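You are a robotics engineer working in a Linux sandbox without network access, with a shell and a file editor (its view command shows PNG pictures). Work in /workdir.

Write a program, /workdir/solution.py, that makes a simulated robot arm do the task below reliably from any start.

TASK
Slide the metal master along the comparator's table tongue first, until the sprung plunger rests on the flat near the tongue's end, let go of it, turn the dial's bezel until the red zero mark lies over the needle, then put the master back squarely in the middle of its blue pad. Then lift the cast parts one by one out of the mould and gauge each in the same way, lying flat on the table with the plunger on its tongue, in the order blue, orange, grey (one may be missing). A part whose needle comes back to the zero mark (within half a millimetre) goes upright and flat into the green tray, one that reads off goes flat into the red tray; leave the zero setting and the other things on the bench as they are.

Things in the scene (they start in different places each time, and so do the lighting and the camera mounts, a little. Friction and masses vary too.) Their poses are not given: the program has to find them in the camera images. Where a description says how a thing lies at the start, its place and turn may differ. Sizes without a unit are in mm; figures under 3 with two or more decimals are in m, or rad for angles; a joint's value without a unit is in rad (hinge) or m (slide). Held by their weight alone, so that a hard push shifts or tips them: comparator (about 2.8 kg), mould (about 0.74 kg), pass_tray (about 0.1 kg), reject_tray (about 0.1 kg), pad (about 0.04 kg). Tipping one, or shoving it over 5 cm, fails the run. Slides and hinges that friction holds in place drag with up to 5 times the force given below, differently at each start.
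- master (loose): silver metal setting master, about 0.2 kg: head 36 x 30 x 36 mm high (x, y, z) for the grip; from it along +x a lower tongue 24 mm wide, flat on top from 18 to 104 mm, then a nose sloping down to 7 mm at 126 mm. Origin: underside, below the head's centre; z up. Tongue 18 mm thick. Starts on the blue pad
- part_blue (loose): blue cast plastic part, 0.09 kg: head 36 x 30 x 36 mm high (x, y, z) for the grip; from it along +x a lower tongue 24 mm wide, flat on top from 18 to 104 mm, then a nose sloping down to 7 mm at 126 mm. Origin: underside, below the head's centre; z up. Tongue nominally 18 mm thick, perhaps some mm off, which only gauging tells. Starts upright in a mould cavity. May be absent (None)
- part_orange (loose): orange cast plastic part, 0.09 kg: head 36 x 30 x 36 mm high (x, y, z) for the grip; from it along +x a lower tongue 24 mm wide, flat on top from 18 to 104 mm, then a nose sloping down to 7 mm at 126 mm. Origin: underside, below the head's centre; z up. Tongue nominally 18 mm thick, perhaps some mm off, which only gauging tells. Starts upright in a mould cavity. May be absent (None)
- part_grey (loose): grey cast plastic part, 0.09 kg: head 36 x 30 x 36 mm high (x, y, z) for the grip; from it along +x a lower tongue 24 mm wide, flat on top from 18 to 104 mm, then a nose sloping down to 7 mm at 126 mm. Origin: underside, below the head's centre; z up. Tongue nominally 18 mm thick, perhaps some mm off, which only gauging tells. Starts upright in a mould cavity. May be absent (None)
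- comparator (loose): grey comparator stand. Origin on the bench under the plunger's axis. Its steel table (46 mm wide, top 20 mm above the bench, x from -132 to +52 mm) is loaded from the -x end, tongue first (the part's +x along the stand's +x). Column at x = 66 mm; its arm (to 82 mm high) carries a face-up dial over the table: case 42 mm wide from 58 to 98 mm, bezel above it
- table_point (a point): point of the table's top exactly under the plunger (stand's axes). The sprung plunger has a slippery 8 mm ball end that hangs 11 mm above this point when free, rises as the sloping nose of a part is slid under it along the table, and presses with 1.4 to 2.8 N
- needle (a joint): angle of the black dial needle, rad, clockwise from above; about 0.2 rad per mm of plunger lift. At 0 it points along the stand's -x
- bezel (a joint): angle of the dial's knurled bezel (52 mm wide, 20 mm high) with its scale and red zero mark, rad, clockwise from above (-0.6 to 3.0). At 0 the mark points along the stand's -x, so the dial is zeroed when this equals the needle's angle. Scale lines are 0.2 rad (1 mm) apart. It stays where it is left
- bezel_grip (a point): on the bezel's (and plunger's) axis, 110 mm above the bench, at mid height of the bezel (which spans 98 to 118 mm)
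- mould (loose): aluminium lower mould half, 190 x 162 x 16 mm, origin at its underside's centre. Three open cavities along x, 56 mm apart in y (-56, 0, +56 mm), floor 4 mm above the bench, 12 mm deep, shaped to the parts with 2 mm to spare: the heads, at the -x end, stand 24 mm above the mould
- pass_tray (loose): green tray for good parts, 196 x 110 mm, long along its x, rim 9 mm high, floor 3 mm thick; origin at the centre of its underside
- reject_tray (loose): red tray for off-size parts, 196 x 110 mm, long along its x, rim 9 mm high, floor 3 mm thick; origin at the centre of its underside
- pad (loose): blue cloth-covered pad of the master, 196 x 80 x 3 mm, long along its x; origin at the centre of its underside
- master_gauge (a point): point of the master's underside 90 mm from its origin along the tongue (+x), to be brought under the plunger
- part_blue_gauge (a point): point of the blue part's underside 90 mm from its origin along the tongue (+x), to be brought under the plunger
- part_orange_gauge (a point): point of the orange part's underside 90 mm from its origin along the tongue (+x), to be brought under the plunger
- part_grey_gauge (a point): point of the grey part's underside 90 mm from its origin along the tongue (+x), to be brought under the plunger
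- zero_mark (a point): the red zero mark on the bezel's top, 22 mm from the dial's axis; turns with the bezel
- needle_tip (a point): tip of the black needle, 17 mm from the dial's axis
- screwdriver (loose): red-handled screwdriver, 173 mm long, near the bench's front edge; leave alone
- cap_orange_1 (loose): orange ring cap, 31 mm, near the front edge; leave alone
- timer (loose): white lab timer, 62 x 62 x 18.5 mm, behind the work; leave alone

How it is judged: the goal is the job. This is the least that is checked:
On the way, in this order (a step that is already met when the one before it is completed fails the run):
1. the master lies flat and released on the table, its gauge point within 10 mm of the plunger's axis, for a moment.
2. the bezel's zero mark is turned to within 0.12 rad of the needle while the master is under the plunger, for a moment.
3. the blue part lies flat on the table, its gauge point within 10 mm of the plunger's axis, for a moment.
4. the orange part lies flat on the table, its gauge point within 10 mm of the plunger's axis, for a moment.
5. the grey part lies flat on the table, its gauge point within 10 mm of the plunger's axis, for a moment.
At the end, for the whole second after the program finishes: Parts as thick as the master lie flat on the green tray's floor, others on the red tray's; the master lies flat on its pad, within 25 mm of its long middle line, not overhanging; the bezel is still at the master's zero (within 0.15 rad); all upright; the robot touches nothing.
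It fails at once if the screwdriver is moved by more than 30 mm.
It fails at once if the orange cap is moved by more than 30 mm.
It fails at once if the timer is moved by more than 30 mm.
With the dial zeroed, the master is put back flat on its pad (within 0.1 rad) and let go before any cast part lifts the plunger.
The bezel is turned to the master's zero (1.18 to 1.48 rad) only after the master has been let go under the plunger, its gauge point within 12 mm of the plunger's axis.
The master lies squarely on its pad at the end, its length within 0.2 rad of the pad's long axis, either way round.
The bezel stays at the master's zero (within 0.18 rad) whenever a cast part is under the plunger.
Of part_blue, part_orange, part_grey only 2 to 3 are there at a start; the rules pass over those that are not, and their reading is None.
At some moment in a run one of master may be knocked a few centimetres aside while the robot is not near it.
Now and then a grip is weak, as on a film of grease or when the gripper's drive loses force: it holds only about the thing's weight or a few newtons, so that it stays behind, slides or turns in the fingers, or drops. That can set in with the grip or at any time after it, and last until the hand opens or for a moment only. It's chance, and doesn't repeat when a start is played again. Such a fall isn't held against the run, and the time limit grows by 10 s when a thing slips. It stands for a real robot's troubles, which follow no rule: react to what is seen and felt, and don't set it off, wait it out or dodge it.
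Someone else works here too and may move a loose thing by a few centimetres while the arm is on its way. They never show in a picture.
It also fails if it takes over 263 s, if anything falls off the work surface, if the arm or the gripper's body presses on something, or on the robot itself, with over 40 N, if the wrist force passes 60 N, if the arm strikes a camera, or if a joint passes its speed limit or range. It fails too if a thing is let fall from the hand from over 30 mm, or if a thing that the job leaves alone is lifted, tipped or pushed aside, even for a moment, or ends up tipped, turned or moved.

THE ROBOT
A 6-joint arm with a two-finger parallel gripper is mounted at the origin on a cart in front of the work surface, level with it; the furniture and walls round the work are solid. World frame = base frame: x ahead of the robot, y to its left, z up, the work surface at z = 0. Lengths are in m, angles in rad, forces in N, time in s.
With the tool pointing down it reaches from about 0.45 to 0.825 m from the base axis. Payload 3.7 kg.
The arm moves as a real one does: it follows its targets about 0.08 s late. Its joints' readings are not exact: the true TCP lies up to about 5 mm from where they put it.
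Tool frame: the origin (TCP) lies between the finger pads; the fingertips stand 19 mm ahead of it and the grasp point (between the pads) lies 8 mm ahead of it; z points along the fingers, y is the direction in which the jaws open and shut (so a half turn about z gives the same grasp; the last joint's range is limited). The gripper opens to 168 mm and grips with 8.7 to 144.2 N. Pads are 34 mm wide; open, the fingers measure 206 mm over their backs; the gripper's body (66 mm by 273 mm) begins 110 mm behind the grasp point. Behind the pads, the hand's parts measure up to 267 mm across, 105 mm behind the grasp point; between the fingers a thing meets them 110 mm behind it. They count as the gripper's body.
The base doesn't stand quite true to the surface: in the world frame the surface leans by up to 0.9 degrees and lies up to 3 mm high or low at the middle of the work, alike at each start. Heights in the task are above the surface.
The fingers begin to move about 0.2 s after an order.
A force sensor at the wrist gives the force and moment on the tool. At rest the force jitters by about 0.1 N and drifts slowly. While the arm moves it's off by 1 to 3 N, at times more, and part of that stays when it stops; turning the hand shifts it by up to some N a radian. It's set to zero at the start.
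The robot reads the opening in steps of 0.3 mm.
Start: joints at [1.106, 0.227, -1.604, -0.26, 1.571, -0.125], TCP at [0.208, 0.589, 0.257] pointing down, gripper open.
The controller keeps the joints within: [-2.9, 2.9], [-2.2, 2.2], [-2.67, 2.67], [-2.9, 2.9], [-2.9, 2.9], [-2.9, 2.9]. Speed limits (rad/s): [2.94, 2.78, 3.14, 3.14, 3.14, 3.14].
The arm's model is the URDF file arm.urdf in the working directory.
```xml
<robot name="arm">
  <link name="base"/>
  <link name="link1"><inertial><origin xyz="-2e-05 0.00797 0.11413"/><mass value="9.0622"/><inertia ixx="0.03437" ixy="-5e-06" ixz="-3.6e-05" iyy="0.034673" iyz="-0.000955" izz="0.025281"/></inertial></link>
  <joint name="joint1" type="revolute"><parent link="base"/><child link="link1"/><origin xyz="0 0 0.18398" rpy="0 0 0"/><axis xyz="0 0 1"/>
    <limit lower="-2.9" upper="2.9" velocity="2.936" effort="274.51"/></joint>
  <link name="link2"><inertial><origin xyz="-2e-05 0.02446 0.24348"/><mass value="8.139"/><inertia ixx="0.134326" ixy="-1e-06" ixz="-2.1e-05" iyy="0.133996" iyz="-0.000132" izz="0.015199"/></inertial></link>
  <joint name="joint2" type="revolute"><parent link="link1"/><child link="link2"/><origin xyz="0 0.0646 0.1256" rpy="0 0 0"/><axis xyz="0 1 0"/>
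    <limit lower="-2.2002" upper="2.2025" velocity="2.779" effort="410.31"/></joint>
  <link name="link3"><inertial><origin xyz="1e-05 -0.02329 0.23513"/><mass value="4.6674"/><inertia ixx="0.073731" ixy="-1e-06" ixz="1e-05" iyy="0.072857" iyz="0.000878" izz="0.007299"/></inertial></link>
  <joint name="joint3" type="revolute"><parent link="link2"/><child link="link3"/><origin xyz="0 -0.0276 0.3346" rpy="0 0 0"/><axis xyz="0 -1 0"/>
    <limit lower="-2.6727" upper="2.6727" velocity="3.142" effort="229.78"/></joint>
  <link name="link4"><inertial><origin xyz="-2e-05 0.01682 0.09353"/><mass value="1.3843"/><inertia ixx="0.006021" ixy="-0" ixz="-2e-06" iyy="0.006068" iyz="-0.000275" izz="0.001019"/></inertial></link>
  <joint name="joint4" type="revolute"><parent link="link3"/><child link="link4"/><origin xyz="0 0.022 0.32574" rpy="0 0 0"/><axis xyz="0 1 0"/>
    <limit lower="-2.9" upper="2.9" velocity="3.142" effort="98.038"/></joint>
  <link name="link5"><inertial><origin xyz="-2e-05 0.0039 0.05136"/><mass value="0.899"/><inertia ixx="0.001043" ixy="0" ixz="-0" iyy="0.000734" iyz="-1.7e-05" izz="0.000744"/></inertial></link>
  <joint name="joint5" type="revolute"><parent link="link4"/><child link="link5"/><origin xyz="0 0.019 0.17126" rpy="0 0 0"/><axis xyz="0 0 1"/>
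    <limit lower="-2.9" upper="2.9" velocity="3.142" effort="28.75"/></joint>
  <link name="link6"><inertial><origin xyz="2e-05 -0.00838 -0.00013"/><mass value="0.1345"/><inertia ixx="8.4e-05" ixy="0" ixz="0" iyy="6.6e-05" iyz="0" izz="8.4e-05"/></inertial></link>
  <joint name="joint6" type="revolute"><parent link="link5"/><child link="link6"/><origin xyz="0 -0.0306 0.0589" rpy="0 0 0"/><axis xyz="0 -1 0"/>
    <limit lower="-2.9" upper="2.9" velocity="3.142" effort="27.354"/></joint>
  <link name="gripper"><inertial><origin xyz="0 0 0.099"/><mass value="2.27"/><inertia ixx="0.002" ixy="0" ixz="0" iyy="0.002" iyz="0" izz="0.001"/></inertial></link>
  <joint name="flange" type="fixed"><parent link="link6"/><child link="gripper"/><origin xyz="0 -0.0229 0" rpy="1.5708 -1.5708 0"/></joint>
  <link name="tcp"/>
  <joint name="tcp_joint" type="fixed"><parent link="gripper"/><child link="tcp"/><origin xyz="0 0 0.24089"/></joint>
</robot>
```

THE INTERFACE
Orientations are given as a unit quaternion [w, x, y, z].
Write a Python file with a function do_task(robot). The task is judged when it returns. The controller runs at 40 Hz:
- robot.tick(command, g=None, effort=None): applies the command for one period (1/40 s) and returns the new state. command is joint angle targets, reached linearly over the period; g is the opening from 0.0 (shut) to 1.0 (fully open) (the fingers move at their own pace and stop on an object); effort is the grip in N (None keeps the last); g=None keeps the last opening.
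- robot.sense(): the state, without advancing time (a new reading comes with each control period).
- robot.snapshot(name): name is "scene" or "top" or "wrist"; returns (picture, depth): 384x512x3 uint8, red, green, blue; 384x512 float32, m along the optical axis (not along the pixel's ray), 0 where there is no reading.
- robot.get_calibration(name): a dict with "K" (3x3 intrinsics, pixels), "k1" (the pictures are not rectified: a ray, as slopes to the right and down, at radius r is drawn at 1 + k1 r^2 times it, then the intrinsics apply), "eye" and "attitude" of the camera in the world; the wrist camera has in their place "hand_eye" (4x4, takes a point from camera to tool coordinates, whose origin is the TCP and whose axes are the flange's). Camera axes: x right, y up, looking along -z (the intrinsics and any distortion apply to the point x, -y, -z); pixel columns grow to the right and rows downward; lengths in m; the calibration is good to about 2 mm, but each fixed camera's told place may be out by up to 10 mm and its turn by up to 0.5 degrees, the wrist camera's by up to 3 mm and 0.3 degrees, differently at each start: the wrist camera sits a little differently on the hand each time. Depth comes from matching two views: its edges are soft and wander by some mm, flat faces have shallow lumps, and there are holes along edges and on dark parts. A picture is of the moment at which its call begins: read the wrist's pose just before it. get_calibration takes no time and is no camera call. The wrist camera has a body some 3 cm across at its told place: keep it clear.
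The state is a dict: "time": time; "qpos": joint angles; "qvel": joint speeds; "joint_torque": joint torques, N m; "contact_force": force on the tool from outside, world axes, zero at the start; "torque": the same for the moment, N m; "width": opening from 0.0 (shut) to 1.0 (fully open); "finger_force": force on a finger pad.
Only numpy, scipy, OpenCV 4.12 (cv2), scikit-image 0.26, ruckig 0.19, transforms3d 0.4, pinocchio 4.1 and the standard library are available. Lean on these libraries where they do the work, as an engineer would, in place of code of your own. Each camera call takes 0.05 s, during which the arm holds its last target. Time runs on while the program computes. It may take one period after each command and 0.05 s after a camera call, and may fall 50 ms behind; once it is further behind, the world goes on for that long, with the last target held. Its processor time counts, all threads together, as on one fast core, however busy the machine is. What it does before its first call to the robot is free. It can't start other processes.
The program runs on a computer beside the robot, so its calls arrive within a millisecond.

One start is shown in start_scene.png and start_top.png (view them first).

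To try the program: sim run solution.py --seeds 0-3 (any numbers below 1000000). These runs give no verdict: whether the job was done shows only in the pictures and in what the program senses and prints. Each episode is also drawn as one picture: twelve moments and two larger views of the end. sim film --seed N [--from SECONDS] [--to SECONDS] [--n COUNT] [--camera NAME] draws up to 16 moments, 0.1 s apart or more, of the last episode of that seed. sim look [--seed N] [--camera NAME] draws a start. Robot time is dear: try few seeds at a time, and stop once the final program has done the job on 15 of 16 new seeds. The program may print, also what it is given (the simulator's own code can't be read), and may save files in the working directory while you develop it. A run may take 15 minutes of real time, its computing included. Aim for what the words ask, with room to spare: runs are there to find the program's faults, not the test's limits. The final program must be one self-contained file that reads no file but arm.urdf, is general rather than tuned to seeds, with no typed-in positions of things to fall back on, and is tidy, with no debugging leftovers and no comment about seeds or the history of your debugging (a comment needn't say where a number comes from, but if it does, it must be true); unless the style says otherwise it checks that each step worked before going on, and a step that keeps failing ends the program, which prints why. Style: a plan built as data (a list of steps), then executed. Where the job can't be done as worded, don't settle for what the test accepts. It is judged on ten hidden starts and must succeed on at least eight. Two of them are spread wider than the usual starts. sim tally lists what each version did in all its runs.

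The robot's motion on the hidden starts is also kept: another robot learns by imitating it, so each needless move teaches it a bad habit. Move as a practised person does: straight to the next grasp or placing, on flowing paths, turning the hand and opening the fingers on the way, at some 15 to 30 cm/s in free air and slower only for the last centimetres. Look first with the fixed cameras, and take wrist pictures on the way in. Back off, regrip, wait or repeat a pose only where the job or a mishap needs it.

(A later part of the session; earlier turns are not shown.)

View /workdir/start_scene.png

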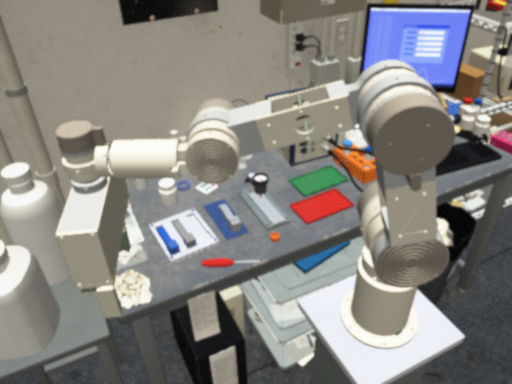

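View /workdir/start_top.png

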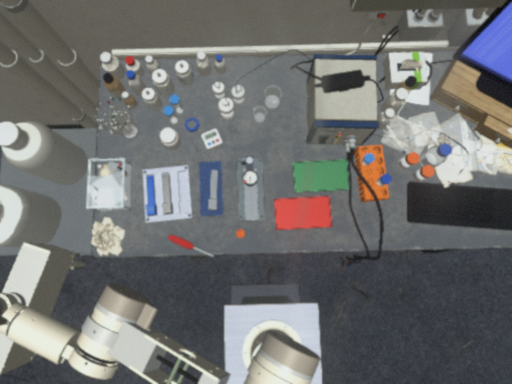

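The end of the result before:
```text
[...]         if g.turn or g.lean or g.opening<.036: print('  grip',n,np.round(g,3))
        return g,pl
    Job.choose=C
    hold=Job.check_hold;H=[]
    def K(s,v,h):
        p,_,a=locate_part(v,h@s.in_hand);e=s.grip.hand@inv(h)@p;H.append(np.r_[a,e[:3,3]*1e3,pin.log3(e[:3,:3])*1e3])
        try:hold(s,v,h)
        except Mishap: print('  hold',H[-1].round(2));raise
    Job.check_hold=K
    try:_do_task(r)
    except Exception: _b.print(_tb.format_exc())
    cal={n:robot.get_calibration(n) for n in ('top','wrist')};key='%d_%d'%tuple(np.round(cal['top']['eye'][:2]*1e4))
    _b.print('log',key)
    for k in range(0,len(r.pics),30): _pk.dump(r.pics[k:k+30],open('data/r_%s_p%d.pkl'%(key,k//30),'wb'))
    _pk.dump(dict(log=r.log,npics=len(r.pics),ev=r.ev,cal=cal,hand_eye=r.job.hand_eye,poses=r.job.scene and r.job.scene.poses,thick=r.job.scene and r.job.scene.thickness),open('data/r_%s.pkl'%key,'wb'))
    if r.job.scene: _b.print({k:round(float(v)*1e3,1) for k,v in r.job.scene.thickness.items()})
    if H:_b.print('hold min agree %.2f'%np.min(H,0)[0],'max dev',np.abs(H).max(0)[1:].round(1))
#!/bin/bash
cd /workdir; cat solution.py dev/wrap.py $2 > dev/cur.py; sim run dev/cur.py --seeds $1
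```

```bash
cd /workdir && cat > dev/e.py <<'E'
from ed import Ed
with Ed() as rep:
    rep("if hidden.any() or dark.max() < 0.2 * white:","if hidden.any() or not 0 < 0.2 * white < dark.max():")
E
python dev/e.py; python -c "import numpy; print(numpy.__version__)"; python -W ignore dev/t.py
```

```text
2.3.5
3109_778
  2.0  ['orange 475 434 y-0.4 a1.00 t22', 'grey 456 382 y-0.4 a1.00 t18']
  2.9  ['grey 594 150 y-0.1 a1.00 t18']
  6.4  ['grey 592 150 y-0.1 a0.96 t18']
  7.1  ['grey 584 148 y-0.1 a0.62 t18']
  7.7 [-0.003  0.748] ['grey 473 113 y-0.1 a0.75 t19']
  8.2  ['grey 396 39 y-0.1 a0.58 t18']
  10.0 [1.336 0.765] ['grey 447 9 y-0.1 a0.88 t18']
  11.0 [1.324 0.749] ['grey 446 11 y-0.1 a0.66 t18']
  13.3 [1.326 1.314] []
  14.6 [1.326 1.336] ['grey 447 10 y-0.1 a0.79 t18']
  17.4  ['grey 412 115 y-0.0 a0.67 t18']
  18.0  ['grey 536 165 y0.0 a0.83 t18']
  19.3  ['grey 561 160 y0.0 a0.71 t19']
  19.7  ['grey 560 160 y0.0 a1.00 t18']
  21.3  ['grey 567 161 y0.0 a0.67 t18']
  21.3  ['grey 571 161 y0.0 a0.88 t18']
  22.3  ['grey 587 160 y0.0 a0.99 t18']
  23.5  ['grey 585 161 y0.0 a1.00 t18']
  24.1  []
  25.6  ['grey 456 383 y-0.4 a0.92 t19', 'orange 475 435 y-0.4 a0.79 t22']
  27.8  ['orange 462 378 y0.2 a0.96 t22']
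  28.6  ['orange 462 379 y0.2 a0.71 t22']
  30.2  ['orange 459 370 y0.2 a0.67 t22']
  30.8  ['grey 458 381 y-0.4 a1.00 t18', 'orange 437 243 y0.1 a0.58 t22']
  31.6  ['orange 400 53 y-0.0 a0.54 t22']
  33.4 [2.125 1.338] ['orange 447 9 y-0.1 a0.95 t22']
  35.1 [2.118 1.353] ['orange 446 9 y-0.1 a1.00 t22']
  39.9  ['grey 605 195 y-0.1 a1.00 t18']
  41.0 [-0.012  1.355] ['grey 458 381 y-0.3 a1.00 t18']
  41.8  ['grey 457 381 y-0.3 a1.00 t18']
  42.9 [-0.011  1.35 ] ['orange 406 1 y-0.3 a1.00 t22']
  44.7  ['orange 406 -1 y-0.3 a1.00 t22']
  47.4 [-0.008  1.379] ['orange 405 -0 y-0.3 a1.00 t22']
  48.8  ['orange 409 -2 y-0.3 a0.92 t22']
  49.7 [0.003 1.322] ['orange 554 -107 y-1.4 a0.83 t22']
  50.7  ['orange 584 -129 y-1.6 a0.92 t22']
  53.3  []
  54.7  ['grey 454 381 y-0.4 a0.83 t18']
  56.8  []
  58.0  ['grey 604 196 y-0.1 a0.79 t18', 'grey 433 323 y-0.3 a0.87 t17']
  59.1  ['grey 435 323 y-0.3 a0.93 t18']
  60.6  ['grey 603 196 y-0.1 a0.62 t18']
  61.4  ['grey 484 123 y-0.1 a0.75 t18']
  62.1  ['grey 399 30 y-0.1 a0.62 t18']
  63.8  ['grey 448 8 y-0.1 a0.57 t18']
  65.2 [1.332 1.342] ['orange 581 -128 y-1.6 a1.00 t22', 'grey 448 10 y-0.1 a1.00 t18']
  65.8 [1.33  1.328] ['orange 581 -128 y-1.6 a1.00 t21']
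  66.5 [1.325 1.337] ['orange 581 -129 y-1.6 a1.00 t21', 'grey 448 9 y-0.1 a0.75 t18']
  69.8  ['orange 583 -130 y-1.6 a1.00 t22', 'grey 451 -97 y-1.5 a0.71 t18']
  71.3  ['orange 583 -130 y-1.6 a1.00 t23', 'grey 464 -113 y-1.6 a0.99 t19']
  73.8  ['orange 582 -130 y-1.6 a0.84 t22', 'grey 463 -112 y-1.6 a0.93 t18']
  77.7  ['orange 583 -130 y-1.6 a1.00 t23', 'grey 462 -112 y-1.6 a0.75 t18']
  79.9  ['orange 585 -131 y-1.6 a1.00 t22', 'grey 459 -247 y1.4 a0.54 t18']
  81.0  ['orange 583 -131 y-1.6 a1.00 t22', 'grey 464 -258 y1.6 a0.96 t18']
  83.0 [-0.007  1.345] []
  83.8  []
  84.2  []
  85.1  ['grey 434 324 y-0.3 a0.84 t18']
  87.0  ['grey 433 322 y-0.3 a0.79 t17']
3069_844
  1.6  ['grey 441 436 y-0.1 a1.00 t18', 'orange 432 380 y-0.2 a1.00 t22', 'blue 424 326 y-0.2 a1.00 t18', 'grey 470 195 y0.1 a0.62 t17']
  2.5  ['grey 474 196 y0.1 a1.00 t18', 'grey 444 437 y-0.2 a1.00 t19', 'orange 435 381 y-0.2 a1.00 t22', 'blue 426 327 y-0.1 a1.00 t19']
  4.0  ['grey 471 189 y0.1 a0.58 t18', 'orange 436 380 y-0.1 a0.92 t22', 'blue 427 326 y-0.2 a0.75 t18']
  5.3  ['blue 428 326 y-0.2 a1.00 t17']
  6.1  ['orange 436 382 y-0.2 a1.00 t22', 'grey 465 163 y0.1 a1.00 t18', 'blue 427 327 y-0.2 a1.00 t19']
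  6.7  ['orange 436 381 y-0.1 a1.00 t22', 'grey 465 164 y0.1 a1.00 t18', 'blue 427 326 y-0.1 a1.00 t18']
  8.3  ['grey 464 161 y0.1 a0.71 t18', 'blue 428 327 y-0.2 a0.96 t18']
  9.1  ['grey 472 87 y0.1 a0.75 t18']
  10.7 [1.335 0.745] ['grey 542 61 y0.1 a0.96 t18']
  11.7 [1.323 0.729] ['grey 541 63 y0.1 a0.79 t18']
  12.4 [1.321 0.718] []
  12.7 [1.326 0.719] []
  15.1 [1.323 1.32 ] []
  16.4 [1.333 1.348] ['grey 542 62 y0.1 a0.84 t18']
  18.6 [0.299 1.368] ['grey 519 61 y0.1 a0.88 t18']
  20.3  ['grey 467 154 y0.0 a0.75 t18', 'blue 428 326 y-0.2 a0.92 t18']
  21.4  ['grey 478 189 y-0.0 a0.99 t18']
  22.5  ['grey 477 189 y-0.0 a1.00 t18', 'grey 444 436 y-0.1 a1.00 t18', 'orange 434 381 y-0.2 a1.00 t23']
  24.0  ['grey 477 190 y-0.0 a1.00 t18', 'grey 444 436 y-0.2 a1.00 t19', 'orange 434 381 y-0.2 a1.00 t22', 'blue 424 326 y-0.2 a0.71 t18']
  26.4  ['grey 477 190 y-0.0 a0.93 t18', 'blue 444 225 y-0.1 a0.93 t18', 'grey 445 437 y-0.2 a1.00 t18', 'orange 435 381 y-0.2 a1.00 t23']
  26.7  ['grey 477 190 y-0.0 a0.92 t18', 'blue 444 225 y-0.1 a0.91 t18', 'grey 445 437 y-0.2 a1.00 t17', 'orange 435 381 y-0.2 a1.00 t23']
  28.3  ['grey 478 189 y-0.0 a0.96 t18', 'blue 442 224 y-0.1 a0.71 t18', 'grey 446 443 y-0.2 a0.62 t18', 'orange 436 381 y-0.2 a1.00 t22']
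  29.3  ['grey 479 190 y-0.0 a1.00 t18', 'blue 469 95 y0.0 a0.62 t18']
  31.0 [1.332 1.35 ] ['blue 542 61 y0.1 a0.92 t18']
  32.8  ['blue 475 -12 y-0.5 a0.75 t18']
  35.5  []
  38.1  ['blue 474 -28 y-0.7 a1.00 t18']
3325_719
  1.4  ['orange 480 434 y-0.1 a1.00 t22', 'grey 473 322 y-0.1 a1.00 t18', 'grey 405 202 y0.1 a1.00 t18']
  2.3  ['orange 483 434 y-0.0 a0.84 t22', 'grey 476 322 y-0.1 a1.00 t18', 'grey 409 202 y0.1 a1.00 t18']
  3.8  ['grey 477 322 y-0.1 a1.00 t18', 'grey 410 198 y0.0 a0.67 t18']
  6.3  ['grey 478 323 y-0.1 a1.00 t18']
  8.6  ['orange 482 436 y-0.1 a1.00 t22']
  9.0  ['orange 482 435 y-0.1 a0.75 t22', 'grey 475 323 y-0.0 a0.97 t18']
  11.1  ['grey 475 322 y-0.1 a1.00 t18']
  11.9  ['grey 474 322 y-0.1 a1.00 t18']
  13.0  ['grey 476 322 y-0.1 a1.00 t18']
  13.9  []
  14.9  ['orange 482 435 y-0.1 a1.00 t22', 'grey 476 323 y-0.1 a1.00 t18']
  15.4  ['orange 482 436 y-0.1 a1.00 t22', 'grey 476 323 y-0.1 a1.00 t18']
  16.2  ['orange 482 434 y-0.1 a0.75 t21', 'grey 476 322 y-0.0 a1.00 t18']
  17.1  ['grey 474 322 y-0.1 a1.00 t18']
  18.4  ['grey 476 322 y-0.1 a1.00 t18']
  19.2  []
  20.3  ['orange 482 435 y-0.1 a1.00 t22', 'grey 476 323 y-0.1 a1.00 t18']
  20.8  ['orange 482 436 y-0.1 a1.00 t22', 'grey 475 323 y-0.1 a1.00 t18']
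  21.6  ['orange 482 435 y-0.1 a0.79 t22', 'grey 476 322 y-0.1 a1.00 t18']
  22.5  ['grey 474 322 y-0.1 a1.00 t18']
  23.7  ['grey 476 322 y-0.1 a1.00 t18']
  24.6  []
  25.6  ['orange 482 435 y-0.1 a1.00 t22', 'grey 476 323 y-0.1 a1.00 t18']
3065_836
  1.5  ['blue 411 432 y-0.1 a1.00 t18', 'grey 478 193 y0.1 a0.71 t18', 'orange 396 322 y-0.1 a1.00 t22']
  2.4  ['grey 481 194 y0.1 a1.00 t18', 'blue 413 433 y-0.1 a1.00 t18']
  4.0  ['grey 477 191 y0.1 a0.58 t18']
  6.1  ['grey 433 128 y0.0 a1.00 t18', 'orange 399 322 y-0.1 a1.00 t22']
  6.3  ['grey 434 128 y0.0 a1.00 t18', 'orange 399 322 y-0.1 a1.00 t23']
  7.8  ['grey 431 128 y0.0 a0.88 t18']
  8.3  ['grey 417 94 y-0.1 a0.62 t18', 'orange 400 321 y-0.1 a0.75 t21']
  10.0 [1.332 0.201] ['grey 489 64 y-0.1 a0.93 t18']
  10.9 [1.328 0.197] ['grey 488 65 y-0.1 a0.71 t18']
  11.3 [1.307 0.168] []
  14.3 [1.337 1.322] []
  15.6 [1.338 1.341] ['grey 488 64 y-0.1 a0.84 t18']
  19.3  ['grey 451 170 y0.0 a0.62 t18']
  19.7  ['grey 450 170 y-0.0 a1.00 t18']
  21.2  ['grey 453 173 y0.0 a0.67 t18']
  21.5  ['grey 465 184 y0.0 a0.75 t18']
  22.5  ['grey 488 207 y0.1 a0.96 t18']
  23.5  ['grey 487 207 y0.1 a1.00 t18', 'blue 413 433 y-0.1 a0.83 t18']
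  24.1  []
  25.6  ['orange 396 323 y-0.1 a1.00 t22', 'blue 410 433 y-0.1 a0.71 t18']
  26.4  ['grey 486 207 y0.1 a1.00 t18', 'blue 416 298 y-0.1 a0.62 t18']
  28.2  ['orange 398 322 y-0.1 a1.00 t22']
  29.1  ['orange 399 321 y-0.1 a1.00 t22']
  29.8  ['grey 486 206 y0.1 a0.79 t18', 'orange 398 322 y-0.1 a1.00 t22', 'blue 399 206 y-0.2 a1.00 t18']
```

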